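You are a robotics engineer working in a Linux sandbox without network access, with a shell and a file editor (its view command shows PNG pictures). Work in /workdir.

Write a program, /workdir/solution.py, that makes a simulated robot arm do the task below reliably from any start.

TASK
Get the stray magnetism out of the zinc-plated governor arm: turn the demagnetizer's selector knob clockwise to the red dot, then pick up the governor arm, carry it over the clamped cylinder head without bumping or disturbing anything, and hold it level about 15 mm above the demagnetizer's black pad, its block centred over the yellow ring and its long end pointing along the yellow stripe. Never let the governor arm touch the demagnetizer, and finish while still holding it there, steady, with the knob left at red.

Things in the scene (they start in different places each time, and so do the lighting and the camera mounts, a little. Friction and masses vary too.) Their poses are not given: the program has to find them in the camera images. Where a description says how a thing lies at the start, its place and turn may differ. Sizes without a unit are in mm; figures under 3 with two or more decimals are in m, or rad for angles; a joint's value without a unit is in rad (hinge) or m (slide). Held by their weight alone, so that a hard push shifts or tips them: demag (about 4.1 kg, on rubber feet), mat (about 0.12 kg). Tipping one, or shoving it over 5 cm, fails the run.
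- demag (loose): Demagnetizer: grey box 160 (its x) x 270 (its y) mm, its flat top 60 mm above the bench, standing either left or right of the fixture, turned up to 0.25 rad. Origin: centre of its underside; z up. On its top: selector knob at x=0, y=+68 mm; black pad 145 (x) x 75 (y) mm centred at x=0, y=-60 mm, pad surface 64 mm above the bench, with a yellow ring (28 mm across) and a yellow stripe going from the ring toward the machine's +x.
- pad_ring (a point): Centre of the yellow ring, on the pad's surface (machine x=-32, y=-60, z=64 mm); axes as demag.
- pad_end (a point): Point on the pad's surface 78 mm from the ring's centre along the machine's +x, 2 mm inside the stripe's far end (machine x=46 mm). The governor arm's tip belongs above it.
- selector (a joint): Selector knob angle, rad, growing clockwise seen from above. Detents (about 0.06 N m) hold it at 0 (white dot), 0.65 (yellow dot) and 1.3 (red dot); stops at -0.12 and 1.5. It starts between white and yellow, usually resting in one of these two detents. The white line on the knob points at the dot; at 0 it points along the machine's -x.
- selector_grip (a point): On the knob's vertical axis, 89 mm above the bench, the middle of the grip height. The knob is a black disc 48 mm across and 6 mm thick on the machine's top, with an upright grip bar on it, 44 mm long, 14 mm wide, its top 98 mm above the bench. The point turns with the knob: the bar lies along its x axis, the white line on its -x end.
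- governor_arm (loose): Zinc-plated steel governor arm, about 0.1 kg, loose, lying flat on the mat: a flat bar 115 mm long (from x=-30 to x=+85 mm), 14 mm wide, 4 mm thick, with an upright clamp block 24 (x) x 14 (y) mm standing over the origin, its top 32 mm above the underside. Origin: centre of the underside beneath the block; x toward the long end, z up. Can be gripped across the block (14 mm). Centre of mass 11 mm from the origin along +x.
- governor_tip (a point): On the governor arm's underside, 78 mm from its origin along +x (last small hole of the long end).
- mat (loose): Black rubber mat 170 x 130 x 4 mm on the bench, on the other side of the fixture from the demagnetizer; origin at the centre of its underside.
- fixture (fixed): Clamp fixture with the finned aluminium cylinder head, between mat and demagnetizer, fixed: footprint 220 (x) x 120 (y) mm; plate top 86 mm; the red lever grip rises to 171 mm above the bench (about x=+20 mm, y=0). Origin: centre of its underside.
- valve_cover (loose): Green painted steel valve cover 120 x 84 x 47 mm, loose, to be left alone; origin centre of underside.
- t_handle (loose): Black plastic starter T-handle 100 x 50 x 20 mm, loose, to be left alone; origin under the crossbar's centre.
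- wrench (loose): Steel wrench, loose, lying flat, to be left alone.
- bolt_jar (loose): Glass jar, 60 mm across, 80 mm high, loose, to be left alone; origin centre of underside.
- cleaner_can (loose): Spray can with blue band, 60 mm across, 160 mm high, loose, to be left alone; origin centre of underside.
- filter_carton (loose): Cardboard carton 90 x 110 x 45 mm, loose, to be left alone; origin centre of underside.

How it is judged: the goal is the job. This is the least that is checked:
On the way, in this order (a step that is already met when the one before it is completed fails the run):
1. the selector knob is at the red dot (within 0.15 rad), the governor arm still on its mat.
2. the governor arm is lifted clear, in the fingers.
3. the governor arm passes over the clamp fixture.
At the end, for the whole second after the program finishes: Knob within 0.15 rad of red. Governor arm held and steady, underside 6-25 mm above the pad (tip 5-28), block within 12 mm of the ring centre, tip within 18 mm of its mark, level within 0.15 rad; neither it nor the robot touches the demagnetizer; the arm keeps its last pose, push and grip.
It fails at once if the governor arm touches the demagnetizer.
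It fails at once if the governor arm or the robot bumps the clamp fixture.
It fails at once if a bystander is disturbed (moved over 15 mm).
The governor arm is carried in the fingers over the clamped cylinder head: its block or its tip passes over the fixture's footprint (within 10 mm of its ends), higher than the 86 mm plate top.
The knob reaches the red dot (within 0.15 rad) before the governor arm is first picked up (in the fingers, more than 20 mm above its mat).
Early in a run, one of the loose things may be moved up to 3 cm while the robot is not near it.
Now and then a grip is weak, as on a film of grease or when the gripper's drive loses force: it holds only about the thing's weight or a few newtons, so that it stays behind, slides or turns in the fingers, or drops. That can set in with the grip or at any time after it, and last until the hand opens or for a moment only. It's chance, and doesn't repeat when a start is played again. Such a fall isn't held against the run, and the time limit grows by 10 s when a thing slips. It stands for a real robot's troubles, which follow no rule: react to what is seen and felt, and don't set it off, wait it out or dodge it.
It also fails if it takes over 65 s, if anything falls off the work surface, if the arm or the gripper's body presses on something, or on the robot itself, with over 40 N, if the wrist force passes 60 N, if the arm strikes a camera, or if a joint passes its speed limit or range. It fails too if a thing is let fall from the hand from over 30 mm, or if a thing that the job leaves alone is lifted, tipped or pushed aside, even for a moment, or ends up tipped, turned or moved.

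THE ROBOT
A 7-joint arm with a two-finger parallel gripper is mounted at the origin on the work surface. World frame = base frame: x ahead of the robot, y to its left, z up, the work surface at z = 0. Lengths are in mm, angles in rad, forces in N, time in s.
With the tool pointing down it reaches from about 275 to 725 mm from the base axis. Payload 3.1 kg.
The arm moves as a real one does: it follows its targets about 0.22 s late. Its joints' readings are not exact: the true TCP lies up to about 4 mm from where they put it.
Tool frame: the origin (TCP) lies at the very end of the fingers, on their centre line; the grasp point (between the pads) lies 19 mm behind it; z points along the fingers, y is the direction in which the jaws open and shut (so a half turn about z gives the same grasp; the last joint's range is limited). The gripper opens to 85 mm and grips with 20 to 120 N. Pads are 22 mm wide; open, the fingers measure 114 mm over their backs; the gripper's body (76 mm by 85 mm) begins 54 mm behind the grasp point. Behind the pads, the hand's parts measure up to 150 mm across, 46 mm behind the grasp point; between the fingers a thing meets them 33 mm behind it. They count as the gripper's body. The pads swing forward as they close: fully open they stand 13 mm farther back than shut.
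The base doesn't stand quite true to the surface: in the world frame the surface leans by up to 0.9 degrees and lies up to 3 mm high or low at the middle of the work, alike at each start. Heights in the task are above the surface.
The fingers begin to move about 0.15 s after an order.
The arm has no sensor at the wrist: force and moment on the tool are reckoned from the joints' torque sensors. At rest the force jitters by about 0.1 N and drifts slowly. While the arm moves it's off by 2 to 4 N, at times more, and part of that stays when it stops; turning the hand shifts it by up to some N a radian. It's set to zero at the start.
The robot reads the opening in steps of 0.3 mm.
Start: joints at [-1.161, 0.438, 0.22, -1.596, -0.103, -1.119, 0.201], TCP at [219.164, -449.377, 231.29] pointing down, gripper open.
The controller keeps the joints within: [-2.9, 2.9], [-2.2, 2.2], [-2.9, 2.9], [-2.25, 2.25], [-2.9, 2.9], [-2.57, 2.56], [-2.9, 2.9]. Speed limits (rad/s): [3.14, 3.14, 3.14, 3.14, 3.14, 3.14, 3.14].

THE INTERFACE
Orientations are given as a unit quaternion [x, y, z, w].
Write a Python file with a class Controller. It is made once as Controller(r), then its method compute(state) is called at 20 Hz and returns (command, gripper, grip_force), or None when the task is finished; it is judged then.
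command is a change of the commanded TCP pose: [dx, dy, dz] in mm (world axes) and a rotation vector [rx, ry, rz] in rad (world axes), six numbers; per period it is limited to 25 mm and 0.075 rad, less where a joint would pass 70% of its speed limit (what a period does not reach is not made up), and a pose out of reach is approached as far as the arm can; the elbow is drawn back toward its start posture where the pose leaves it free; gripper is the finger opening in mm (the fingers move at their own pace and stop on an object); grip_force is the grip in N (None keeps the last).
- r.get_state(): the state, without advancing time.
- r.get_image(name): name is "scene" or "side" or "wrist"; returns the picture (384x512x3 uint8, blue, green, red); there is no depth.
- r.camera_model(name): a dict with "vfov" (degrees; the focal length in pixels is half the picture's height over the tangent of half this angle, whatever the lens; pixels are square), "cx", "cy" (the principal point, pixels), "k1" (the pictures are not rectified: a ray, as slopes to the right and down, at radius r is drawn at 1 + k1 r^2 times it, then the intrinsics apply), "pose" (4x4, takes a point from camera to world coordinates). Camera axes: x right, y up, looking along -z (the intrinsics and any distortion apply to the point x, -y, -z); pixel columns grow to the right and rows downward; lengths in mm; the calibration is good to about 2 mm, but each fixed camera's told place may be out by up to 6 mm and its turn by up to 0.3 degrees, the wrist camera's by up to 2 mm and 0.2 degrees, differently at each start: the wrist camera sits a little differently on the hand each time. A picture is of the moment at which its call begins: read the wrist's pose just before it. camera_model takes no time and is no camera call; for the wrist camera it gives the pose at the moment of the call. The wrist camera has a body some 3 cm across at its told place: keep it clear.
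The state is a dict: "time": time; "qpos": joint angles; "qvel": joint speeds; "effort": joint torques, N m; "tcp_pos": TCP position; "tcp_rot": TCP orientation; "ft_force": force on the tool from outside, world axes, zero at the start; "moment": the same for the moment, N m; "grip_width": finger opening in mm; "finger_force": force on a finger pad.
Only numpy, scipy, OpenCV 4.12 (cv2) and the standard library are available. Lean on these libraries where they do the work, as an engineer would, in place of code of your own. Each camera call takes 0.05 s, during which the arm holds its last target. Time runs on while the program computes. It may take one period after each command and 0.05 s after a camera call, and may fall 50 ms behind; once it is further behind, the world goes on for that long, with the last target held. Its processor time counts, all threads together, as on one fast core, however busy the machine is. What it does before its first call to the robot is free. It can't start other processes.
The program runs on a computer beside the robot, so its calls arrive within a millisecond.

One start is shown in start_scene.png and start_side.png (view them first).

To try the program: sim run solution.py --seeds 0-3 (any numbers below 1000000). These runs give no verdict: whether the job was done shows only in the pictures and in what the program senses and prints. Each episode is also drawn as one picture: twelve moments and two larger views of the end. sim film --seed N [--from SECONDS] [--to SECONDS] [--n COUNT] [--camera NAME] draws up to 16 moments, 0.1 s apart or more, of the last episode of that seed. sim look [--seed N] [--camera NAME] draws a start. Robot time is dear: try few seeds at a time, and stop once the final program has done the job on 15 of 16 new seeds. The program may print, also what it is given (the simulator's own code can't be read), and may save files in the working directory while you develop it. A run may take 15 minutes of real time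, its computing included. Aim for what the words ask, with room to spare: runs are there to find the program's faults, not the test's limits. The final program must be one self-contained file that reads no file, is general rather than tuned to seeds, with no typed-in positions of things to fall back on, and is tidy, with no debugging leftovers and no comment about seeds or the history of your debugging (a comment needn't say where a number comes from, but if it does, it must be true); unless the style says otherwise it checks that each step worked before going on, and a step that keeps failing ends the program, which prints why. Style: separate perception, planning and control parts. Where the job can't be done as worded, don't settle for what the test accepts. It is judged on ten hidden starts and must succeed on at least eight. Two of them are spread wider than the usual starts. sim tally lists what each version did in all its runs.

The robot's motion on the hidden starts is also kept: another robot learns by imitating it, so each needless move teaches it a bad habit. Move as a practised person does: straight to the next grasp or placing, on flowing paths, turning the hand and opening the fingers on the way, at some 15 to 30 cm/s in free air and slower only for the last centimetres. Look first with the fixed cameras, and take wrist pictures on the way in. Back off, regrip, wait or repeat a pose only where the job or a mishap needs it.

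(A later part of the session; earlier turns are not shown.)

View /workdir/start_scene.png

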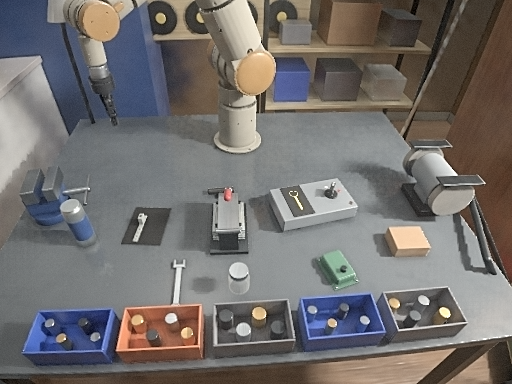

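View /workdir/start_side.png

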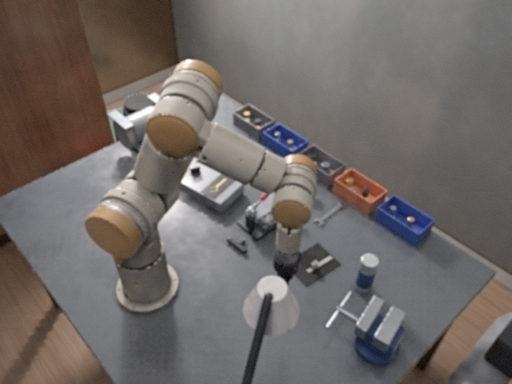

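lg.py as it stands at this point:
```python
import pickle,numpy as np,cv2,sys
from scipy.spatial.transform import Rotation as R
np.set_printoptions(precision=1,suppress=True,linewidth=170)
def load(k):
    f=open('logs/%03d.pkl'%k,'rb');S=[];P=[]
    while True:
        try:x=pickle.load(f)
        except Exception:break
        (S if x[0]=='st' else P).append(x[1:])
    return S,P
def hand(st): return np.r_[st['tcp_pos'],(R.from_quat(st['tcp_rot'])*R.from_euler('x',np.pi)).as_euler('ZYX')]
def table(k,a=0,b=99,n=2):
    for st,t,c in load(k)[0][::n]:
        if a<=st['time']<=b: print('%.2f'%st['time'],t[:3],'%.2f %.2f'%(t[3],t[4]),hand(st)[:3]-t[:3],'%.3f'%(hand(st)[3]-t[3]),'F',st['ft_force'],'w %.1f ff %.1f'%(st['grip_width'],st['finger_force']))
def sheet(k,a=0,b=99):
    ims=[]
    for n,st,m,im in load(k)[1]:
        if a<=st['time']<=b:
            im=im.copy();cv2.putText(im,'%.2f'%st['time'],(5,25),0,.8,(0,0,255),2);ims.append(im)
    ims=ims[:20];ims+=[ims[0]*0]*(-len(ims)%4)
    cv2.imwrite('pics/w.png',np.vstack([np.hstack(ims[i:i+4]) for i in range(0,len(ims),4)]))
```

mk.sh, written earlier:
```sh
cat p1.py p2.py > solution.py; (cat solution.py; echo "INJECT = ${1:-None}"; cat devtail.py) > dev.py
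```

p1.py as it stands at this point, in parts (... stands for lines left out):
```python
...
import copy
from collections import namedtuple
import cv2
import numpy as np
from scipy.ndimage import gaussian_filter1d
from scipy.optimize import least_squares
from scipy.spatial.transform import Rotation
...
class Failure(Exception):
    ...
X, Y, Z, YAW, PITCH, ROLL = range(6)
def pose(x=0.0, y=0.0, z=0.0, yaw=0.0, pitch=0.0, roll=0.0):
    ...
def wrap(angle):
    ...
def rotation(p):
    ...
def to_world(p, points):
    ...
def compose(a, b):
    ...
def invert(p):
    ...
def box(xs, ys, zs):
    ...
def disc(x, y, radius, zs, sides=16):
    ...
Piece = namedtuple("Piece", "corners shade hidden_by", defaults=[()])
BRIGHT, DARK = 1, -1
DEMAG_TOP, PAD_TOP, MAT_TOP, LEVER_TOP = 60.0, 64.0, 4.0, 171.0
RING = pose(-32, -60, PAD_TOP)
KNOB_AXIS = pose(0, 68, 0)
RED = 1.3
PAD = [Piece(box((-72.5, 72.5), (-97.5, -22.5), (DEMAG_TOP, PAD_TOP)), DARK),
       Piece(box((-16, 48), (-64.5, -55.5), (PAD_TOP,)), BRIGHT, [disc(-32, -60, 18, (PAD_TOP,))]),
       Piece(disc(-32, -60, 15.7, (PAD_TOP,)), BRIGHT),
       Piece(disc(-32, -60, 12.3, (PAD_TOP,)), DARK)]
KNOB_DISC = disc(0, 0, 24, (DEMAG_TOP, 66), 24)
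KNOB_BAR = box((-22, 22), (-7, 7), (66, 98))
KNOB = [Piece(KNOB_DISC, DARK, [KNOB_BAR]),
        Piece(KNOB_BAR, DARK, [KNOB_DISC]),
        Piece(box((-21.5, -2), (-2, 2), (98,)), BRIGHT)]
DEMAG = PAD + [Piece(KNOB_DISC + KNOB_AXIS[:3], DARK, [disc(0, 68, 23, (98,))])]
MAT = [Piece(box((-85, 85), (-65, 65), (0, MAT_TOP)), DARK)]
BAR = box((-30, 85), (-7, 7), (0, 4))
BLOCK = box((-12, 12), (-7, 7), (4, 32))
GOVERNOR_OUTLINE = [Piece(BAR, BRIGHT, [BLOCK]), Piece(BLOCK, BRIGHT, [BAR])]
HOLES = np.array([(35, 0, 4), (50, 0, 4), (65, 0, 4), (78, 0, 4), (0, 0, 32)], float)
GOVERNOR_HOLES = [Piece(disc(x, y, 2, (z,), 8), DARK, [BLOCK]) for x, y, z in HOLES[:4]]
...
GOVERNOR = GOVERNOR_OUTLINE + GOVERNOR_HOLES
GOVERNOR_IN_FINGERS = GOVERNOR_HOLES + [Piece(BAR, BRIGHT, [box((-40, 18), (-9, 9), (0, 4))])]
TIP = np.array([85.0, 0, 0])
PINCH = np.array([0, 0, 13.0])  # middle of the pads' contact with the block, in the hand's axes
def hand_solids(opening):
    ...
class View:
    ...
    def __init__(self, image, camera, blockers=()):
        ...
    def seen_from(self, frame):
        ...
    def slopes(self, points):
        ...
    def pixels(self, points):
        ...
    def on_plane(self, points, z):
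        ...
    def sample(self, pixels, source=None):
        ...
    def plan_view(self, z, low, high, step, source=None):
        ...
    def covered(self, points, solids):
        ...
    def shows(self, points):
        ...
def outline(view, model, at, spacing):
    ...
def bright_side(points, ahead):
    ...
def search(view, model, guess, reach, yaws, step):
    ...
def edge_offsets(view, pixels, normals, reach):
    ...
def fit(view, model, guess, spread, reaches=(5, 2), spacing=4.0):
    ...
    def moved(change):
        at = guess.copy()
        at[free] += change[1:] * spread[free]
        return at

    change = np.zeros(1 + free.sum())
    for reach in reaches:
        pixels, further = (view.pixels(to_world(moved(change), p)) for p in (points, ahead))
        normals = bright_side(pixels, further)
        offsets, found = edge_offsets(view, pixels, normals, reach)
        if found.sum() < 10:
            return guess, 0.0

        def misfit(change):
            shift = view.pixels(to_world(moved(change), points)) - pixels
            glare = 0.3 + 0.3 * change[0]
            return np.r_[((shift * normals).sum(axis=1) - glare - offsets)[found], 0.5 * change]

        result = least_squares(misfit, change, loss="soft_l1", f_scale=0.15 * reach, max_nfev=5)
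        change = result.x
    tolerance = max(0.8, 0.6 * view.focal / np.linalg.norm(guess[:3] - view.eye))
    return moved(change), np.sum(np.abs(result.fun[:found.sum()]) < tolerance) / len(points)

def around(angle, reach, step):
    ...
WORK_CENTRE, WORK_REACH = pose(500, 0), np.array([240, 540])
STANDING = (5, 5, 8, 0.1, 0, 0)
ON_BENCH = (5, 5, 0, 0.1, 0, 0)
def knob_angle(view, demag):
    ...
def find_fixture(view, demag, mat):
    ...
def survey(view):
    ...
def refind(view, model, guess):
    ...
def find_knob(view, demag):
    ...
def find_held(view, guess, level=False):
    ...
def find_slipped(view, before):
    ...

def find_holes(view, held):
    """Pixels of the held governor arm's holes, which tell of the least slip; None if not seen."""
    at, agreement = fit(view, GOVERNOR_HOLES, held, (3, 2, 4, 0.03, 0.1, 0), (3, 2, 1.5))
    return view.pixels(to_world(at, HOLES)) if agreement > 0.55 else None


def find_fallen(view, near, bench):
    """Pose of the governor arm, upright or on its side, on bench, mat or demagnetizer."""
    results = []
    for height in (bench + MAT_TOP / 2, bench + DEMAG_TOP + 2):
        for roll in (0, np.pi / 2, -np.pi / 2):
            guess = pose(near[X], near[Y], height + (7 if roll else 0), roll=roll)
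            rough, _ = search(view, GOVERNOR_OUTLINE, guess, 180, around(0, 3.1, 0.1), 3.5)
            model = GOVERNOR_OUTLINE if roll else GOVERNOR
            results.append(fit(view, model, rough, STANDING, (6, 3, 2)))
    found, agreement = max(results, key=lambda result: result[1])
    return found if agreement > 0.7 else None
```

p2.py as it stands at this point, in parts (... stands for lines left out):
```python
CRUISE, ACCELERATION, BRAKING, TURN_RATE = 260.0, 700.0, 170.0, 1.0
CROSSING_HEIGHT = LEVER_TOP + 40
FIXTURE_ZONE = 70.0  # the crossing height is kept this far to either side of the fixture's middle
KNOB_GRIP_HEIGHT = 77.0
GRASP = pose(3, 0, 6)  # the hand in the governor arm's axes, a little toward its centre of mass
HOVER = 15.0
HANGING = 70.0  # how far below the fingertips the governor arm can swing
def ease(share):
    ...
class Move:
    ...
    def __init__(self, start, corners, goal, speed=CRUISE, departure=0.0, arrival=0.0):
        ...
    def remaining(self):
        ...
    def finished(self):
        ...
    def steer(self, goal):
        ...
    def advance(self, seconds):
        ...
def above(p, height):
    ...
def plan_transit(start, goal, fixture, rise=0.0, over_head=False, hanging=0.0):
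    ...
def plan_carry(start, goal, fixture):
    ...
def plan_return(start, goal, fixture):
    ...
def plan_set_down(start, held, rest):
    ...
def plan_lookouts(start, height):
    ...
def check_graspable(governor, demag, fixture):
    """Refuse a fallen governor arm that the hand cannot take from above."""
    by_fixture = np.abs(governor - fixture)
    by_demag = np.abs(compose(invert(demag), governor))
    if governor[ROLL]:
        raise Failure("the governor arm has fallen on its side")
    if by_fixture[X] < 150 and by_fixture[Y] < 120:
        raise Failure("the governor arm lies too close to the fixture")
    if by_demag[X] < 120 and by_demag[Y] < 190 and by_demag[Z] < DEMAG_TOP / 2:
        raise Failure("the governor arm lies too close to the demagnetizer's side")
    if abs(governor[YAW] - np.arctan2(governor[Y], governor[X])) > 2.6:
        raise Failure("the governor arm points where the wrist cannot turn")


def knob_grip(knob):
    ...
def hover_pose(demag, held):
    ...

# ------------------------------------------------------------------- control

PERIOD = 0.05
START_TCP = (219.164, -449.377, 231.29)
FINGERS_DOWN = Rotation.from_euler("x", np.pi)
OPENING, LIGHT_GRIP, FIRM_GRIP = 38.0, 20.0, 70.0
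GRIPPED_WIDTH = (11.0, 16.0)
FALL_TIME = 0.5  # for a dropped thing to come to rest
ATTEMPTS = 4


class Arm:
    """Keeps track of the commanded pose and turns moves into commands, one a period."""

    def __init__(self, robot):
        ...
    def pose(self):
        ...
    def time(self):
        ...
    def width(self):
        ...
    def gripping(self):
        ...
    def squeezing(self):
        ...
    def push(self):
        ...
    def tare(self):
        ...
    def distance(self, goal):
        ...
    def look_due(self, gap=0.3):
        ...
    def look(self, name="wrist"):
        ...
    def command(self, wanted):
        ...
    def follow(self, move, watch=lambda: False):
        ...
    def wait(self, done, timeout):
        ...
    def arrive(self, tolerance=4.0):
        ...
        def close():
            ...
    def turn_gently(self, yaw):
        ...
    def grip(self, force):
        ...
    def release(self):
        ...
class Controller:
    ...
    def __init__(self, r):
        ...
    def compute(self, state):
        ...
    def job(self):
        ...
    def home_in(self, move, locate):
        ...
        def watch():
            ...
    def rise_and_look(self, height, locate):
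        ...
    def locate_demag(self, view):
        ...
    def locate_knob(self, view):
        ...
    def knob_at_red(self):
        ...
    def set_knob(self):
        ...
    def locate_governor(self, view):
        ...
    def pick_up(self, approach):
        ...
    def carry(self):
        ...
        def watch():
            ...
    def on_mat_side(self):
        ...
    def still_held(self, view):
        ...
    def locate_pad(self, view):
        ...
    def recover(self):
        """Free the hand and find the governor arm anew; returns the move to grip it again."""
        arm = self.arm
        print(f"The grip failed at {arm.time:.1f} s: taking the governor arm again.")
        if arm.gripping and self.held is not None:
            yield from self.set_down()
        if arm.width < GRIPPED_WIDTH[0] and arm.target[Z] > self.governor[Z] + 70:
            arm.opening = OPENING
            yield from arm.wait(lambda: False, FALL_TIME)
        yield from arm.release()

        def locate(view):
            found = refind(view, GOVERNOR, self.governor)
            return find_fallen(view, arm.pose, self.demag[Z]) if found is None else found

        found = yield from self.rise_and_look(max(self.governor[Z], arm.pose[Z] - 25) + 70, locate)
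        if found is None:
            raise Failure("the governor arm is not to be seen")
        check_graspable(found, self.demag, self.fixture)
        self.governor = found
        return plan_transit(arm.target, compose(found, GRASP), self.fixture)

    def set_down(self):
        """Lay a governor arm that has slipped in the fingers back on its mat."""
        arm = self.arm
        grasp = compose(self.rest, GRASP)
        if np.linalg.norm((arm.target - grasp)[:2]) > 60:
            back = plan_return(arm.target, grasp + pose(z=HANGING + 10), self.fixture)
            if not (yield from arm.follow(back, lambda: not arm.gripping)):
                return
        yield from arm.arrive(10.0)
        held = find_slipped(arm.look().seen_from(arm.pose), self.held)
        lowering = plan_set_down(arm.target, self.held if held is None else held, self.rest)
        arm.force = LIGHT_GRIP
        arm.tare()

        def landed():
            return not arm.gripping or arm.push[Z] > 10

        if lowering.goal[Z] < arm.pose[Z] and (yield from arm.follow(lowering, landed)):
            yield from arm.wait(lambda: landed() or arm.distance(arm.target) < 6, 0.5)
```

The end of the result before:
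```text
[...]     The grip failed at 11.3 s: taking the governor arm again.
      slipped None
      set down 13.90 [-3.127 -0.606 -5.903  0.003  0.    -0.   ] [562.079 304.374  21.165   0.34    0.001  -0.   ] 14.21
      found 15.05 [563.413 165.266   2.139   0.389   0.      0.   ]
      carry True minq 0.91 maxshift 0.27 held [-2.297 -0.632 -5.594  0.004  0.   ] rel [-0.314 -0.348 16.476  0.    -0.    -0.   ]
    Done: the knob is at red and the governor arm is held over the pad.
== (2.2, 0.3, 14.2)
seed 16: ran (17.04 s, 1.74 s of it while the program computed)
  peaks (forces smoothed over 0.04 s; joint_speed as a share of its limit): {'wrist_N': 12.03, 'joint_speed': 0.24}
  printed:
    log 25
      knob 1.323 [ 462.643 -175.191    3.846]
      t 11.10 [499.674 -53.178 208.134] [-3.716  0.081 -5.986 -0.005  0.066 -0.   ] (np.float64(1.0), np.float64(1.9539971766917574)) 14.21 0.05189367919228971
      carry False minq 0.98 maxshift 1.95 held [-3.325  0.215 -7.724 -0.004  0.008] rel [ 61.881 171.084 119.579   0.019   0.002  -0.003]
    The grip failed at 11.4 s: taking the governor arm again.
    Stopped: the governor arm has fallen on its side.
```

```bash
cd /workdir; python3 -c "
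from lg import *
sheet(23,12.4);a=cv2.imread('pics/w.png');sheet(25,11.0);b=cv2.imread('pics/w.png');sheet(24,11.2,16);c=cv2.imread('pics/w.png');cv2.imwrite('pics/w.png',np.vstack([a,b,c]))"
```

View /workdir/pics/w.png

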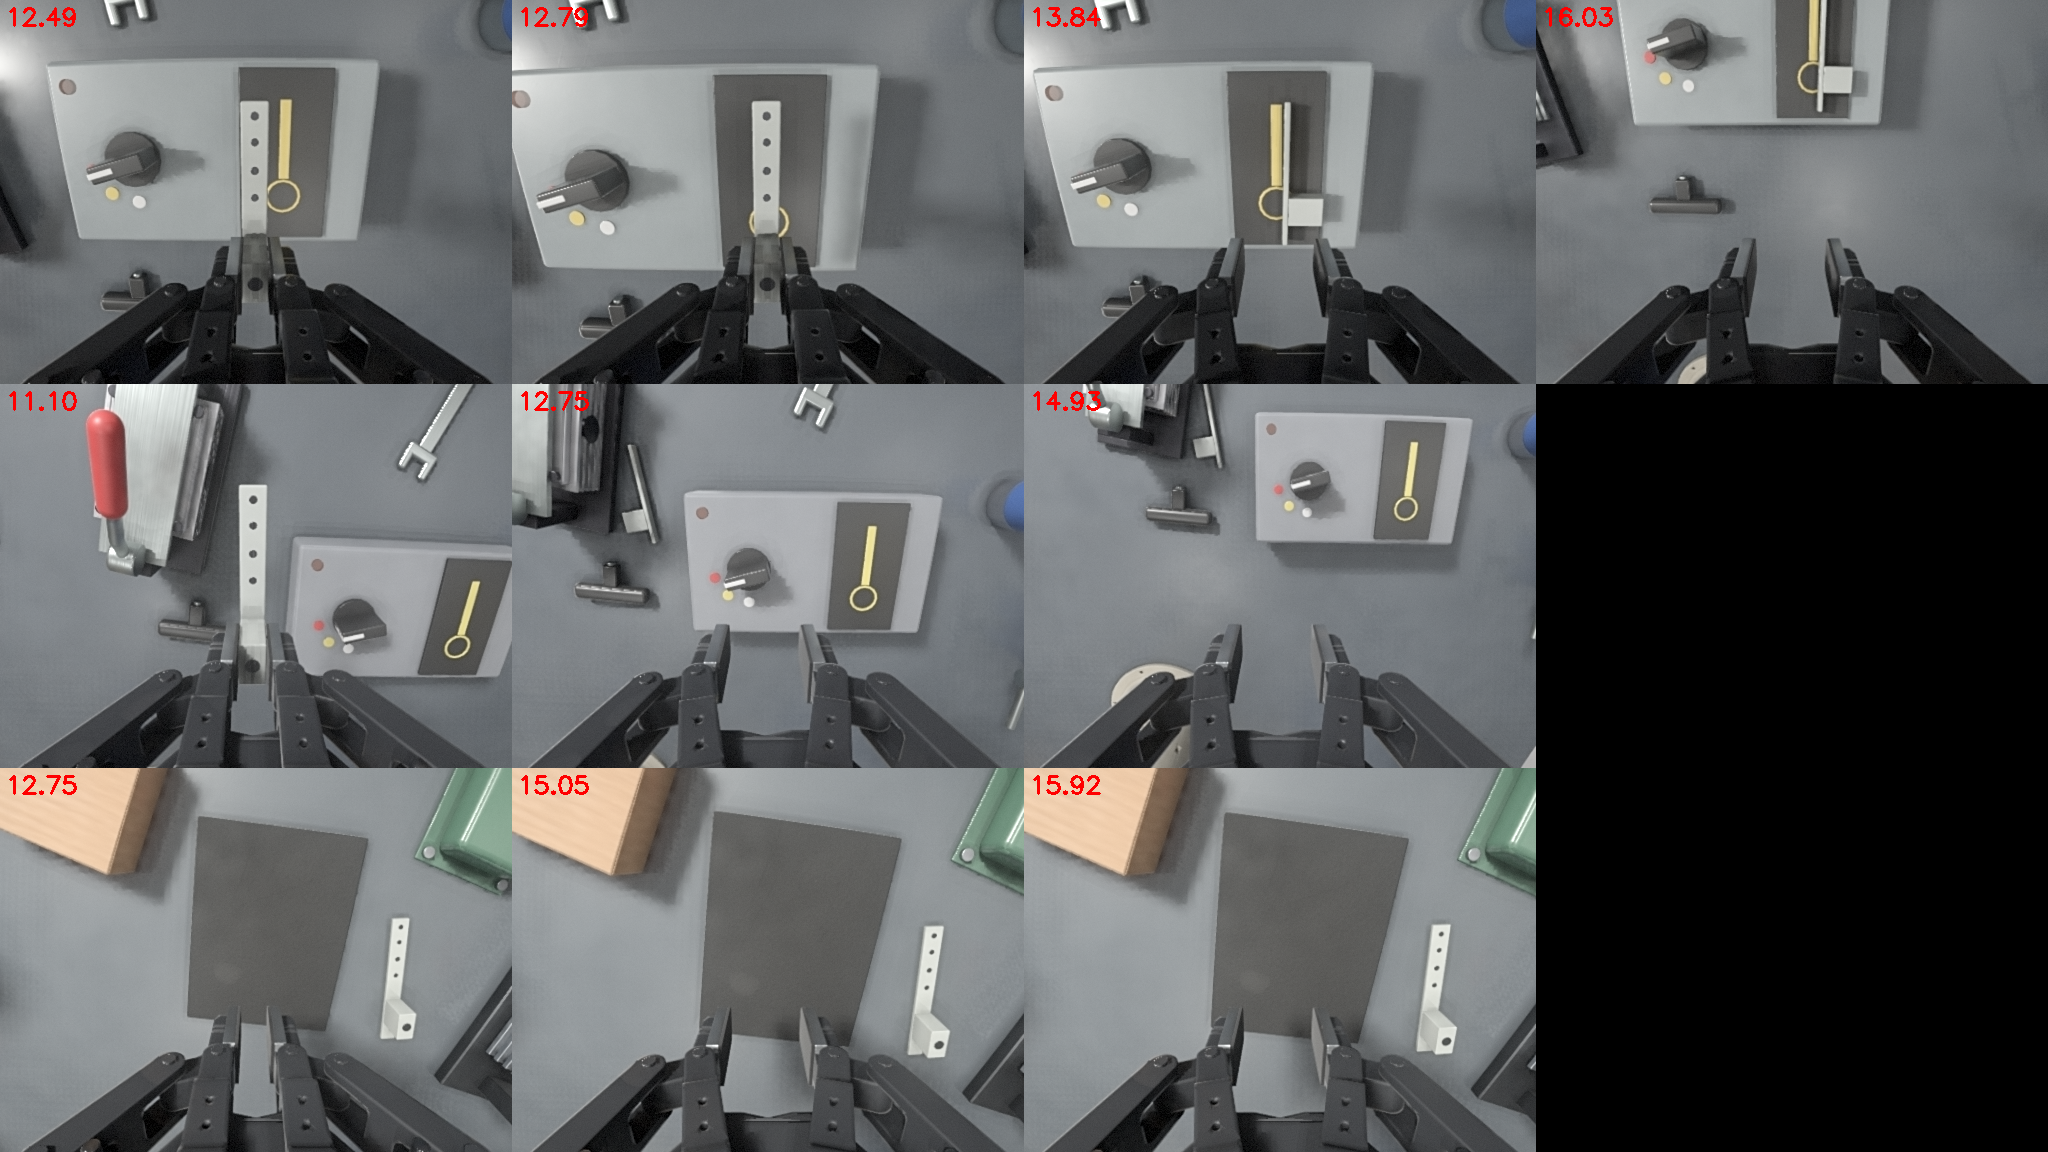

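```bash
cd /workdir; python3 - <<'E'
s=open('p1.py').read()
a=s.index("def find_fallen(")
s=s[:a]+'''def find_fallen(view, near, bench):
    """Pose of the governor arm standing upright on bench, mat or demagnetizer; None if not seen."""
    results = []
    for height in (bench + MAT_TOP / 2, bench + DEMAG_TOP + 2):
        guess = pose(near[X], near[Y], height)
        rough, _ = search(view, GOVERNOR_OUTLINE, guess, 180, around(0, 3.1, 0.1), 3.0)
        results.append(fit(view, GOVERNOR, rough, STANDING, (6, 3, 2)))
    found, agreement = max(results, key=lambda result: result[1])
    return found if agreement > 0.75 else None
'''
open('p1.py','w').write(s)
s=open('p2.py').read()
s=s.replace('''    if governor[ROLL]:
        raise Failure("the governor arm has fallen on its side")
''','').replace('raise Failure("the governor arm is not to be seen")','raise Failure("the governor arm has fallen on its side or out of sight")')
open('p2.py','w').write(s)
E
run(){ sh mk.sh "$1"; echo "== $1"; sim run dev.py --seeds $2 | grep -v "drawn\|1 run"; }
run "(2.2, 0.6, 14.05); GRASP[0]=-10" 16; run "(2.4, 99, 14.0); GRASP[0]=-12" 17
```

```text
== (2.2, 0.6, 14.05); GRASP[0]=-10
seed 16: stopped at 16.53 s: the force at the wrist passed 60 N (16.53 s, 0.7 s of it while the program computed)
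  peaks (forces smoothed over 0.04 s; joint_speed as a share of its limit): {'wrist_N': 67.06, 'joint_speed': 0.24}
  printed:
    log 26
      knob 1.322 [ 462.621 -175.158    3.846]
      t 11.30 [ 484.706 -116.964  198.026] [ 9.718  0.183 -6.11   0.002  0.    -0.   ] (0.0, np.float64(0.3643223620873357)) 13.92 0.0
      carry False minq 0.00 maxshift 0.57 held [ 9.718  0.183 -6.11   0.002  0.   ] rel [ 74.444 182.058 124.172   0.026  -0.011  -0.005]
    The grip failed at 11.3 s: taking the governor arm again.
      set down 11.60 [ 9.718  0.183 -6.11   0.002  0.    -0.   ] [ 472.043 -171.025  188.856    0.195   -0.005   -0.003] 8.120000000000001
      found 14.62 [560.818 -78.206 -50.739   0.127   0.      0.   ]
== (2.4, 99, 14.0); GRASP[0]=-12
seed 17: ran (23.62 s, 0.72 s of it while the program computed)
  peaks (forces smoothed over 0.04 s; joint_speed as a share of its limit): {'wrist_N': 9.44, 'joint_speed': 0.42}
  printed:
    log 27
      knob 1.306 [409.057 299.383   3.426]
      t 14.44 [376.708 167.631 145.144] [ 11.269   1.205 -13.14    0.003  -0.087  -0.   ] (np.float64(0.18181818181818182), np.float64(3.0457605643183427)) 13.92 0.0
      carry False minq 0.18 maxshift 3.05 held [12.03   0.389 -6.386  0.004  0.   ] rel [ 4.066 -3.451 71.766  0.001 -0.009  0.007]
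    The grip failed at 14.4 s: taking the governor arm again.
      slipped None
      set down 19.19 [12.03   0.389 -6.386  0.004  0.    -0.   ] [ 430.856 -333.956   24.959    0.121    0.001   -0.   ] 13.92
    Stopped: the governor arm has fallen on its side or out of sight.
```

```bash
cd /workdir; python3 -c "
from lg import *
table(26,10.7,11.7,1);table(27,14,15,1)
sheet(26,10.8);a=cv2.imread('pics/w.png');sheet(27,14.0);b=cv2.imread('pics/w.png');cv2.imwrite('pics/w.png',np.vstack([a,b]))"
```

View /workdir/pics/w.png

```text
10.70 [493.7 -43.8 204.1] 0.21 0.00 [11.7 76.8  9.6] 0.019 F [ 1.8  1.3 -0.5] w 12.5 ff 70.0
10.80 [490.6 -60.6 201.2] 0.21 0.00 [12.3 66.7 11.2] 0.015 F [0.7 1.2 0. ] w 12.5 ff 70.0
10.85 [487.6 -77.5 198.4] 0.21 0.00 [13.8 72.3 13.1] 0.016 F [0.1 2.2 0.8] w 12.5 ff 70.0
10.90 [485.2 -90.1 196.2] 0.20 0.00 [15.  75.1 14.1] 0.019 F [-0.   3.7  0.8] w 12.5 ff 70.0
10.95 [ 482.9 -102.7  194.1] 0.20 0.00 [15.9 75.9 14.9] 0.021 F [ 0.7  3.7 -0.1] w 12.5 ff 70.0
11.00 [ 479.9 -119.5  191.2] 0.20 0.00 [17.  78.8 16.5] 0.021 F [ 0.7  3.9 -1.8] w 13.9 ff 0.4
11.10 [ 476.8 -136.3  188.4] 0.20 0.00 [16.1 66.9 17.6] 0.015 F [ 1.9 -0.4 -1.3] w 13.9 ff 0.0
11.15 [ 473.7 -153.1  185.5] 0.19 0.00 [17.  72.1 18.8] 0.014 F [ 2.8  0.3 -0.5] w 13.9 ff 0.0
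11.20 [ 471.4 -165.7  183.4] 0.19 0.00 [17.8 74.7 19.3] 0.017 F [2.7 3.1 0.1] w 13.9 ff 0.0
11.25 [ 469.1 -178.4  181.2] 0.19 0.00 [18.4 75.3 19.4] 0.019 F [1.6 2.3 0.4] w 13.9 ff 0.0
11.30 [ 469.1 -178.3  182.5] 0.19 0.00 [15.6 61.4 15.5] 0.017 F [ 3.   1.9 -0.2] w 13.9 ff 0.0
11.40 [ 469.1 -178.3  184.8] 0.19 0.00 [ 7.8 33.6  7. ] 0.010 F [ 2.2  0.2 -0.7] w 13.9 ff 0.0
11.45 [ 469.1 -178.2  189.1] 0.19 0.00 [ 4.6 22.4  0.4] 0.005 F [ 0.7 -0.  -0.6] w 13.9 ff 0.0
11.50 [ 469.1 -178.1  195.2] 0.19 0.00 [ 2.9 14.9 -6.7] 0.003 F [-0.1  0.4  0. ] w 13.9 ff 0.0
11.55 [ 469.1 -177.6  203.1] 0.19 0.00 [  2.5   9.9 -14.8] 0.003 F [0.8 0.8 0.8] w 13.9 ff 0.0
11.60 [ 469.1 -177.6  203.1] 0.19 0.00 [  2.9   6.6 -14.2] 0.003 F [ 0.5  2.1 -1.6] w 8.1 ff 0.0
11.65 [ 469.1 -177.6  203.1] 0.19 0.00 [  2.9   4.  -12.5] 0.002 F [ 1.7  0.9 -0.9] w 1.2 ff 0.0
11.70 [ 469.1 -177.6  203.1] 0.19 0.00 [  1.    2.6 -10.9] 0.000 F [ 0.3  0.8 -1.5] w 0.0 ff 0.0
14.04 [375.1 158.6 158.9] 0.06 0.00 [ 22.1 -66.7  32.6] -0.002 F [-0.8 -2.5 -0.4] w 12.5 ff 69.3
14.09 [373.1 165.4 150.6] 0.05 0.00 [ 21.  -61.5  36.9] -0.005 F [ 0.7 -0.6  0.1] w 12.5 ff 69.3
14.14 [372.1 169.3 139.5] 0.06 0.00 [ 18.6 -52.2  43.2] -0.006 F [-0.4 -1.9  0.3] w 13.9 ff 3.4
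14.24 [372.1 170.4 130.6] 0.06 0.00 [ 11.6 -28.5  40.4] -0.002 F [-1.   0.6  0.1] w 13.9 ff 0.5
14.29 [372.3 170.7 123. ] 0.06 0.00 [  8.4 -20.2  42.4] -0.002 F [-1.   0.2  2.1] w 13.9 ff 0.0
14.34 [372.5 170.8 117.8] 0.06 0.00 [  6.6 -13.1  41.8] -0.001 F [ 0.2 -1.   1.3] w 13.9 ff 0.0
14.39 [372.5 170.8 113. ] 0.06 0.00 [ 5.2 -6.7 39.5] 0.001 F [-0.4  1.9  1.8] w 13.9 ff 0.0
14.44 [372.5 170.8 114.4] 0.06 0.00 [ 4.2 -3.2 30.8] 0.001 F [-1.   0.2  1.7] w 13.9 ff 0.0
14.54 [372.5 170.8 116.6] 0.06 0.00 [ 2.6 -0.3 14.9] -0.000 F [-0.3 -1.9  0.6] w 13.9 ff 0.0
14.59 [372.5 170.8 120.9] 0.06 0.00 [2.  0.2 5.6] -0.001 F [-0.3 -2.7  1.1] w 13.9 ff 0.0
14.64 [372.5 170.8 127. ] 0.06 0.00 [ 1.7  0.4 -3.9] -0.001 F [ 0.6 -1.6  0.5] w 13.9 ff 0.0
14.69 [372.5 170.8 134.9] 0.06 0.00 [  1.1   0.3 -13.7] -0.001 F [0.4 0.2 0.8] w 13.9 ff 0.0
14.74 [372.5 170.8 144.5] 0.06 0.00 [  0.9  -0.  -23.6] -0.001 F [0.5 1.  0.9] w 13.9 ff 0.0
14.79 [372.5 170.8 155.9] 0.06 0.00 [  0.7  -0.4 -34.3] -0.001 F [1.2 1.6 0.2] w 13.9 ff 0.0
14.84 [372.5 170.8 168.7] 0.06 0.00 [ -1.7  -2.  -45.6] 0.001 F [-0.6  0.8 -1.8] w 13.9 ff 0.0
14.89 [372.5 170.8 181.7] 0.06 0.00 [ -2.6  -2.7 -53.4] -0.001 F [-1.6  1.5 -1.2] w 13.9 ff 0.0
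14.94 [372.6 170.5 194.7] 0.06 0.00 [ -2.2  -1.8 -58.8] -0.000 F [-1.2  0.9 -0.9] w 13.9 ff 0.0
14.99 [372.7 169.6 207.7] 0.06 0.00 [ -1.8  -0.9 -62.4] -0.001 F [-0.6 -0.4  0.2] w 13.9 ff 0.0
```

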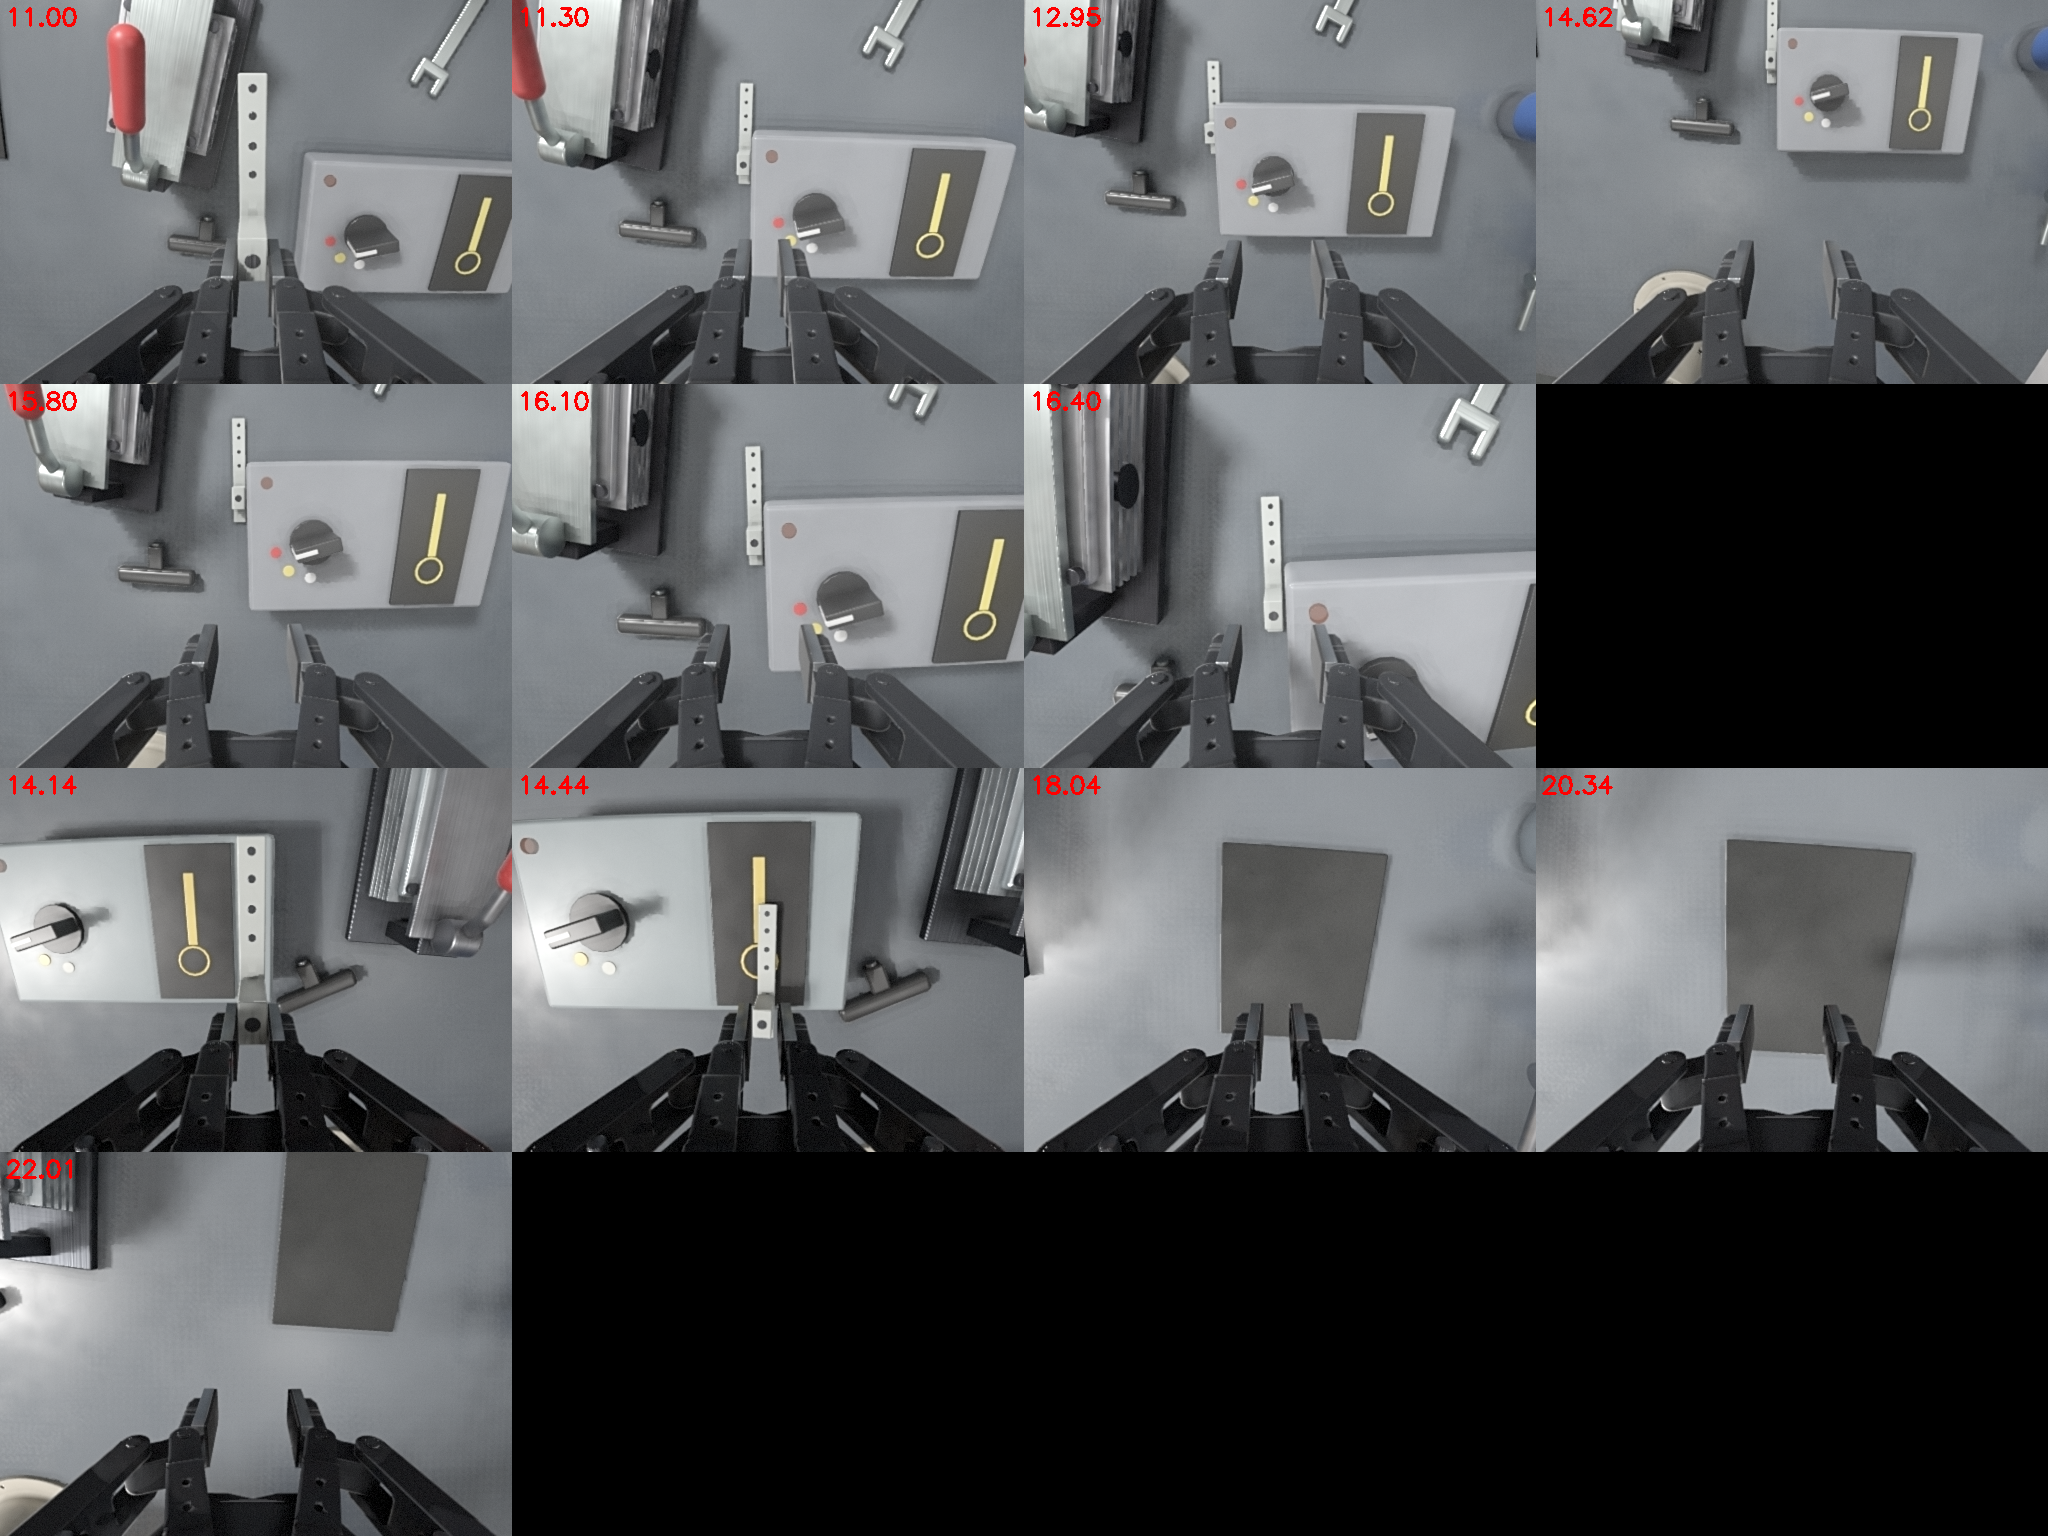

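```bash
cd /workdir; python3 - <<'E'
s=open('p1.py').read()
s=s.replace('''        change = result.x
''','''        change = result.x
    if np.abs(change[1:]).max() > 3:
        return guess, 0.0
''')
s=s.replace("results.append(fit(view, GOVERNOR, rough, STANDING, (6, 3, 2)))","results.append(fit(view, GOVERNOR, rough, (5, 5, 3, 0.1, 0, 0), (6, 3, 2)))")
open('p1.py','w').write(s)
s=open('p2.py').read()
s=s.replace('''    by_demag = np.abs(compose(invert(demag), governor))
''','''    by_demag = compose(invert(demag), governor)
''').replace("if by_demag[X] < 120 and by_demag[Y] < 190 and","if abs(by_demag[X]) < 120 and abs(by_demag[Y]) < 190 and")
s=s.replace('''        if arm.gripping and self.held is not None:
            yield from self.set_down()
        if arm.width < GRIPPED_WIDTH[0] and arm.target[Z] > self.governor[Z] + 70:
            arm.opening = OPENING
''','''        if self.held is not None and self.in_fingers():
            yield from self.set_down()
        if arm.target[Z] > self.governor[Z] + 70:
            arm.opening = OPENING
''')
s=s.replace('''    def set_down(self):''','''    def in_fingers(self):
        arm = self.arm
        return arm.gripping and (
            arm.state["finger_force"] > 0.3
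            or find_slipped(arm.look().seen_from(arm.pose), self.held) is not None)

    def set_down(self):''')
open('p2.py','w').write(s)
E
cat > tilt.py <<'E'
_G = GRASP.copy(); GRASP[:] = pose(0, 0, 12, 0, -TILT)
_D = Controller
class Controller(_D):
    def carry(s):
        if GRASP[PITCH]:
            print('  true held', s.held)
            GRASP[:] = _G; a = s.arm
            g = a.target + pose(z=110, y=np.sign(-a.target[Y]) * 90); g[PITCH] = 0
            yield from a.follow(Move(a.target, [above(a.target, 80)], g, departure=60))
            s.held = invert(_G)
            return False
        return (yield from super().carry())
E
run(){ sh mk.sh "$1"; cat $3 >> dev.py </dev/null; echo "== $1"; sim run dev.py --seeds $2 | grep -v "drawn\|1 run"; }
run "None; TILT=0.45" 12 tilt.py; run "(2.4, 99, 13.9); GRASP[0]=-12" 17
```

```text
== None; TILT=0.45
seed 12: ran (23.89 s, 0.49 s of it while the program computed)
  peaks (forces smoothed over 0.04 s; joint_speed as a share of its limit): {'wrist_N': 26.14, 'joint_speed': 0.62}
  printed:
    log 28
      knob 1.305 [ 540.118 -198.987    4.348]
      true held [ -6.285  -0.168 -10.28   -0.004   0.45   -0.   ]
    The grip failed at 13.8 s: taking the governor arm again.
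      slipped [-3.803 -0.018 -3.188 -0.005  0.517  0.   ]
      set down 15.99 [-3. -0. -6.  0.  0. -0.] [485.489 295.505  53.089  -0.005   0.001   0.003] 12.18
      found 17.04 [485.219 293.878   8.141  -0.009   0.      0.   ]
      carry True minq 0.95 maxshift 0.20 held [-3.024 -0.079 -6.035 -0.     0.   ] rel [-0.539  0.094 16.571 -0.001  0.    -0.   ]
    Done: the knob is at red and the governor arm is held over the pad.
== (2.4, 99, 13.9); GRASP[0]=-12
seed 17: ran (16.55 s, 0.2 s of it while the program computed)
  peaks (forces smoothed over 0.04 s; joint_speed as a share of its limit): {'wrist_N': 10.04, 'joint_speed': 0.42}
  printed:
    log 29
      knob 1.307 [409.063 299.371   3.496]
      carry True minq 1.00 maxshift 0.26 held [12.065  0.395 -6.252  0.004  0.   ] rel [-0.35  -2.062 16.306 -0.    -0.    -0.001]
    Done: the knob is at red and the governor arm is held over the pad.
```

```bash
cd /workdir; python3 -c "
from lg import *
table(28,14.6,16.5,1)
sheet(28,11.5,17.1)"; sim film --seed 12 --from 14.8 --to 16.4 --n 12 --camera wrist
```

View /workdir/pics/w.png

```text
14.64 [481.6 288.1  96.7] -0.01 0.00 [ -1.  -16.2   6.2] 0.001 F [-1.1 -0.1 -0.4] w 12.2 ff 70.7
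14.69 [481.7 289.8  96. ] -0.01 0.00 [ -0.9 -14.2   5.4] 0.001 F [-1.1 -0.1 -1.2] w 12.2 ff 70.7
14.74 [481.7 291.2  95.4] -0.01 0.00 [ -0.7 -12.2   4.6] 0.001 F [-0.6 -0.7 -0.8] w 12.2 ff 70.7
14.79 [481.7 291.8  95.2] -0.01 0.00 [-0.7 -9.8  3.7] 0.001 F [-0.2 -1.1 -1. ] w 12.2 ff 70.7
14.84 [481.7 292.5  94.9] -0.01 0.00 [-0.6 -7.9  2.9] 0.001 F [-0.7 -1.2  0.2] w 12.2 ff 70.7
14.89 [481.8 293.1  94.7] -0.01 0.00 [-0.5 -6.3  2.3] 0.001 F [-1.2 -1.  -0.6] w 12.2 ff 70.7
14.94 [481.8 293.1  94.7] -0.01 0.00 [-0.4 -4.6  1.6] 0.001 F [-1.5 -1.5 -0.6] w 12.2 ff 70.7
14.99 [482.1 293.1  93.4] -0.01 0.00 [-0.7 -3.3  2.3] 0.000 F [-1.3 -1.4 -0.4] w 12.2 ff 70.7
15.39 [482.7 293.1  91.2] -0.01 0.00 [-1.  -0.1  3.4] -0.000 F [-1.9 -2.1 -1.5] w 12.2 ff 70.7
15.44 [483.8 293.1  87.1] -0.01 0.00 [-2.1 -0.1  7.5] 0.000 F [-1.7 -1.8 -1.3] w 12.2 ff 70.7
15.49 [485.1 293.1  81.4] -0.01 0.00 [-3.4 -0.1 12.9] 0.000 F [-1.5 -1.6 -0.8] w 12.2 ff 70.7
15.54 [486.2 293.1  75.5] -0.01 0.00 [-4.6 -0.3 18.1] 0.001 F [-2.1 -1.6 -0.3] w 12.2 ff 70.7
15.59 [486.9 293.1  69.5] -0.01 0.00 [-5.5 -0.7 22.3] 0.001 F [-2.7 -0.3  0.1] w 12.2 ff 70.7
15.64 [487.  293.1  63.5] -0.01 0.00 [-5.  -0.3 25.4] 0.002 F [-3.3 -0.3  0.5] w 12.2 ff 70.7
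15.69 [486.6 293.1  57.6] -0.01 0.00 [-3.5  0.6 27.2] 0.002 F [-2.3  0.7  0.9] w 12.2 ff 70.7
15.74 [485.6 293.1  51.8] -0.01 0.00 [-1.8  1.2 28. ] 0.003 F [-2.1 -0.3 -0.2] w 12.2 ff 70.7
15.79 [484.2 293.1  46.6] -0.01 0.00 [ 0.1  1.9 27.8] 0.004 F [-2.3 -0.4 -0.7] w 12.2 ff 70.7
15.84 [482.8 293.1  41.8] -0.01 0.00 [ 2.4  3.  27.2] 0.004 F [-2.2 -0.6 -1.9] w 12.2 ff 70.7
15.89 [481.4 293.1  37.5] -0.01 0.00 [ 5.   4.3 26.4] 0.004 F [-2.7  0.1 -2.4] w 12.2 ff 70.7
15.94 [480.  293.1  33.6] -0.01 0.00 [ 6.6  4.1 24.9] 0.002 F [-3.9  0.5 -0.7] w 12.2 ff 70.7
15.99 [480.  293.1  33.6] -0.01 0.00 [ 5.4  2.4 19.5] 0.001 F [-13.7   2.7  19.5] w 12.2 ff 73.6
16.04 [480.  293.1  33.6] -0.01 0.00 [ 3.2  1.7 15.4] 0.000 F [-19.3   1.9  27.7] w 12.2 ff 74.8
16.09 [480.  293.1  33.6] -0.01 0.00 [ 1.7  1.9 10.9] 0.000 F [-14.7   1.6  22.3] w 12.2 ff 74.8
16.14 [480.  293.1  33.6] -0.01 0.00 [1.2 1.5 7.1] 0.001 F [-14.2   0.8  20.4] w 12.2 ff 74.8
16.19 [480.  293.1  34.8] -0.01 0.00 [1.6 1.2 3. ] -0.000 F [-1.5 -0.6  2.3] w 18.0 ff 0.0
16.24 [480.  293.1  37.1] -0.01 0.00 [ 1.2  0.3 -1.5] -0.001 F [-0.6 -1.1  1.6] w 25.5 ff 0.0
16.29 [480.  293.1  41.5] -0.01 0.00 [ 1.   0.1 -6.7] -0.001 F [ 0.1 -0.7  1.8] w 33.1 ff 0.0
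16.34 [480.  293.1  47.1] -0.01 0.00 [  0.7  -0.1 -12.5] -0.001 F [-0.3 -0.7  1.8] w 37.7 ff 0.0
16.39 [480.  293.1  52.4] -0.01 0.00 [  0.5   0.  -17.8] -0.001 F [-0.4 -0.6  2.1] w 38.0 ff 0.0
16.44 [480.  293.1  57.3] -0.01 0.00 [  0.2  -0.  -22.7] -0.001 F [-0.4 -0.4  1.4] w 38.0 ff 0.0
16.49 [480.  293.1  61.7] -0.01 0.00 [ -0.1  -0.6 -25.8] -0.001 F [-1.   0.3 -0.3] w 38.0 ff 0.0
picture: /workdir/pics/part_0_12.png
```

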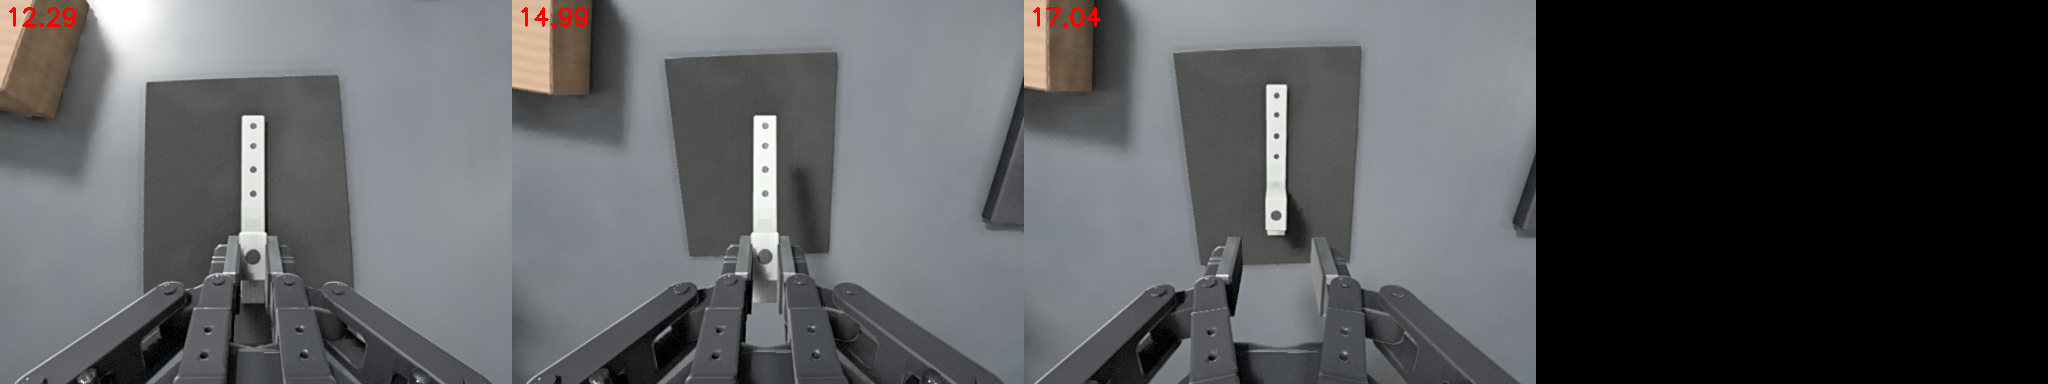

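```bash
cd /workdir; python3 - <<'E'
s=open('p2.py').read()
s=s.replace('''        lowering = plan_set_down(arm.target, self.held if held is None else held, self.rest)
        arm.force = LIGHT_GRIP
''','''        held = self.held if held is None else held
        lowering = plan_set_down(arm.target, held, self.rest)
        if held[PITCH] > 0.2:
            arm.opening = PIVOT_OPENING
''').replace("arm.push[Z] > 10","arm.push[Z] > 14")
s=s.replace("GRIPPED_WIDTH = (11.0, 16.0)\n","GRIPPED_WIDTH = (11.0, 16.0)\nPIVOT_OPENING = 13.7  # still holds the block, but lets it turn when the tip meets the mat\n")
open('p2.py','w').write(s)
E
run(){ sh mk.sh "$1"; cat $3 >> dev.py </dev/null; echo "== $1"; sim run dev.py --seeds $2 | grep -v "drawn\|1 run"; }
run "None; TILT=0.7" 12 tilt.py;  python3 -c "
from lg import *
table(30,15.5,18,2)"
```

```bash
cd /workdir; cat > sp.py <<'E'
from lg import *
im=np.full((900,1500,3),255,np.uint8)
for j,k in enumerate(map(int,sys.argv[1:])):
    S,P=load(k);t=np.array([s[0]['time'] for s in S]);h=np.array([hand(s[0]) for s in S])
    v=np.linalg.norm(np.diff(h[:,:3],axis=0),axis=1)/np.diff(t);o=290+300*j
    for y in(0,150,300):cv2.line(im,(0,int(o-y*.85)),(1500,int(o-y*.85)),(200,200,200))
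    for y,c in((v,(0,0,255)),(h[1:,2],(255,0,0)),(h[1:,3]*100+200,(0,150,0)),([s[0]['grip_width'] for s in S[1:]],(0,0,0))):
        cv2.polylines(im,[np.c_[t[1:]*85,o-np.array(y)*.85].astype(np.int32)],False,c,1,cv2.LINE_AA)
cv2.imwrite('pics/t.png',im)
E
python3 sp.py 12 15 20
```

View /workdir/pics/t.png

```text
== None; TILT=0.7
seed 12: ran (14.45 s, 0.2 s of it while the program computed)
  peaks (forces smoothed over 0.04 s; joint_speed as a share of its limit): {'wrist_N': 23.96, 'joint_speed': 0.62}
  printed:
    log 30
      knob 1.310 [ 540.108 -199.06     4.398]
    Stopped: the hand cannot reach its goal.
```

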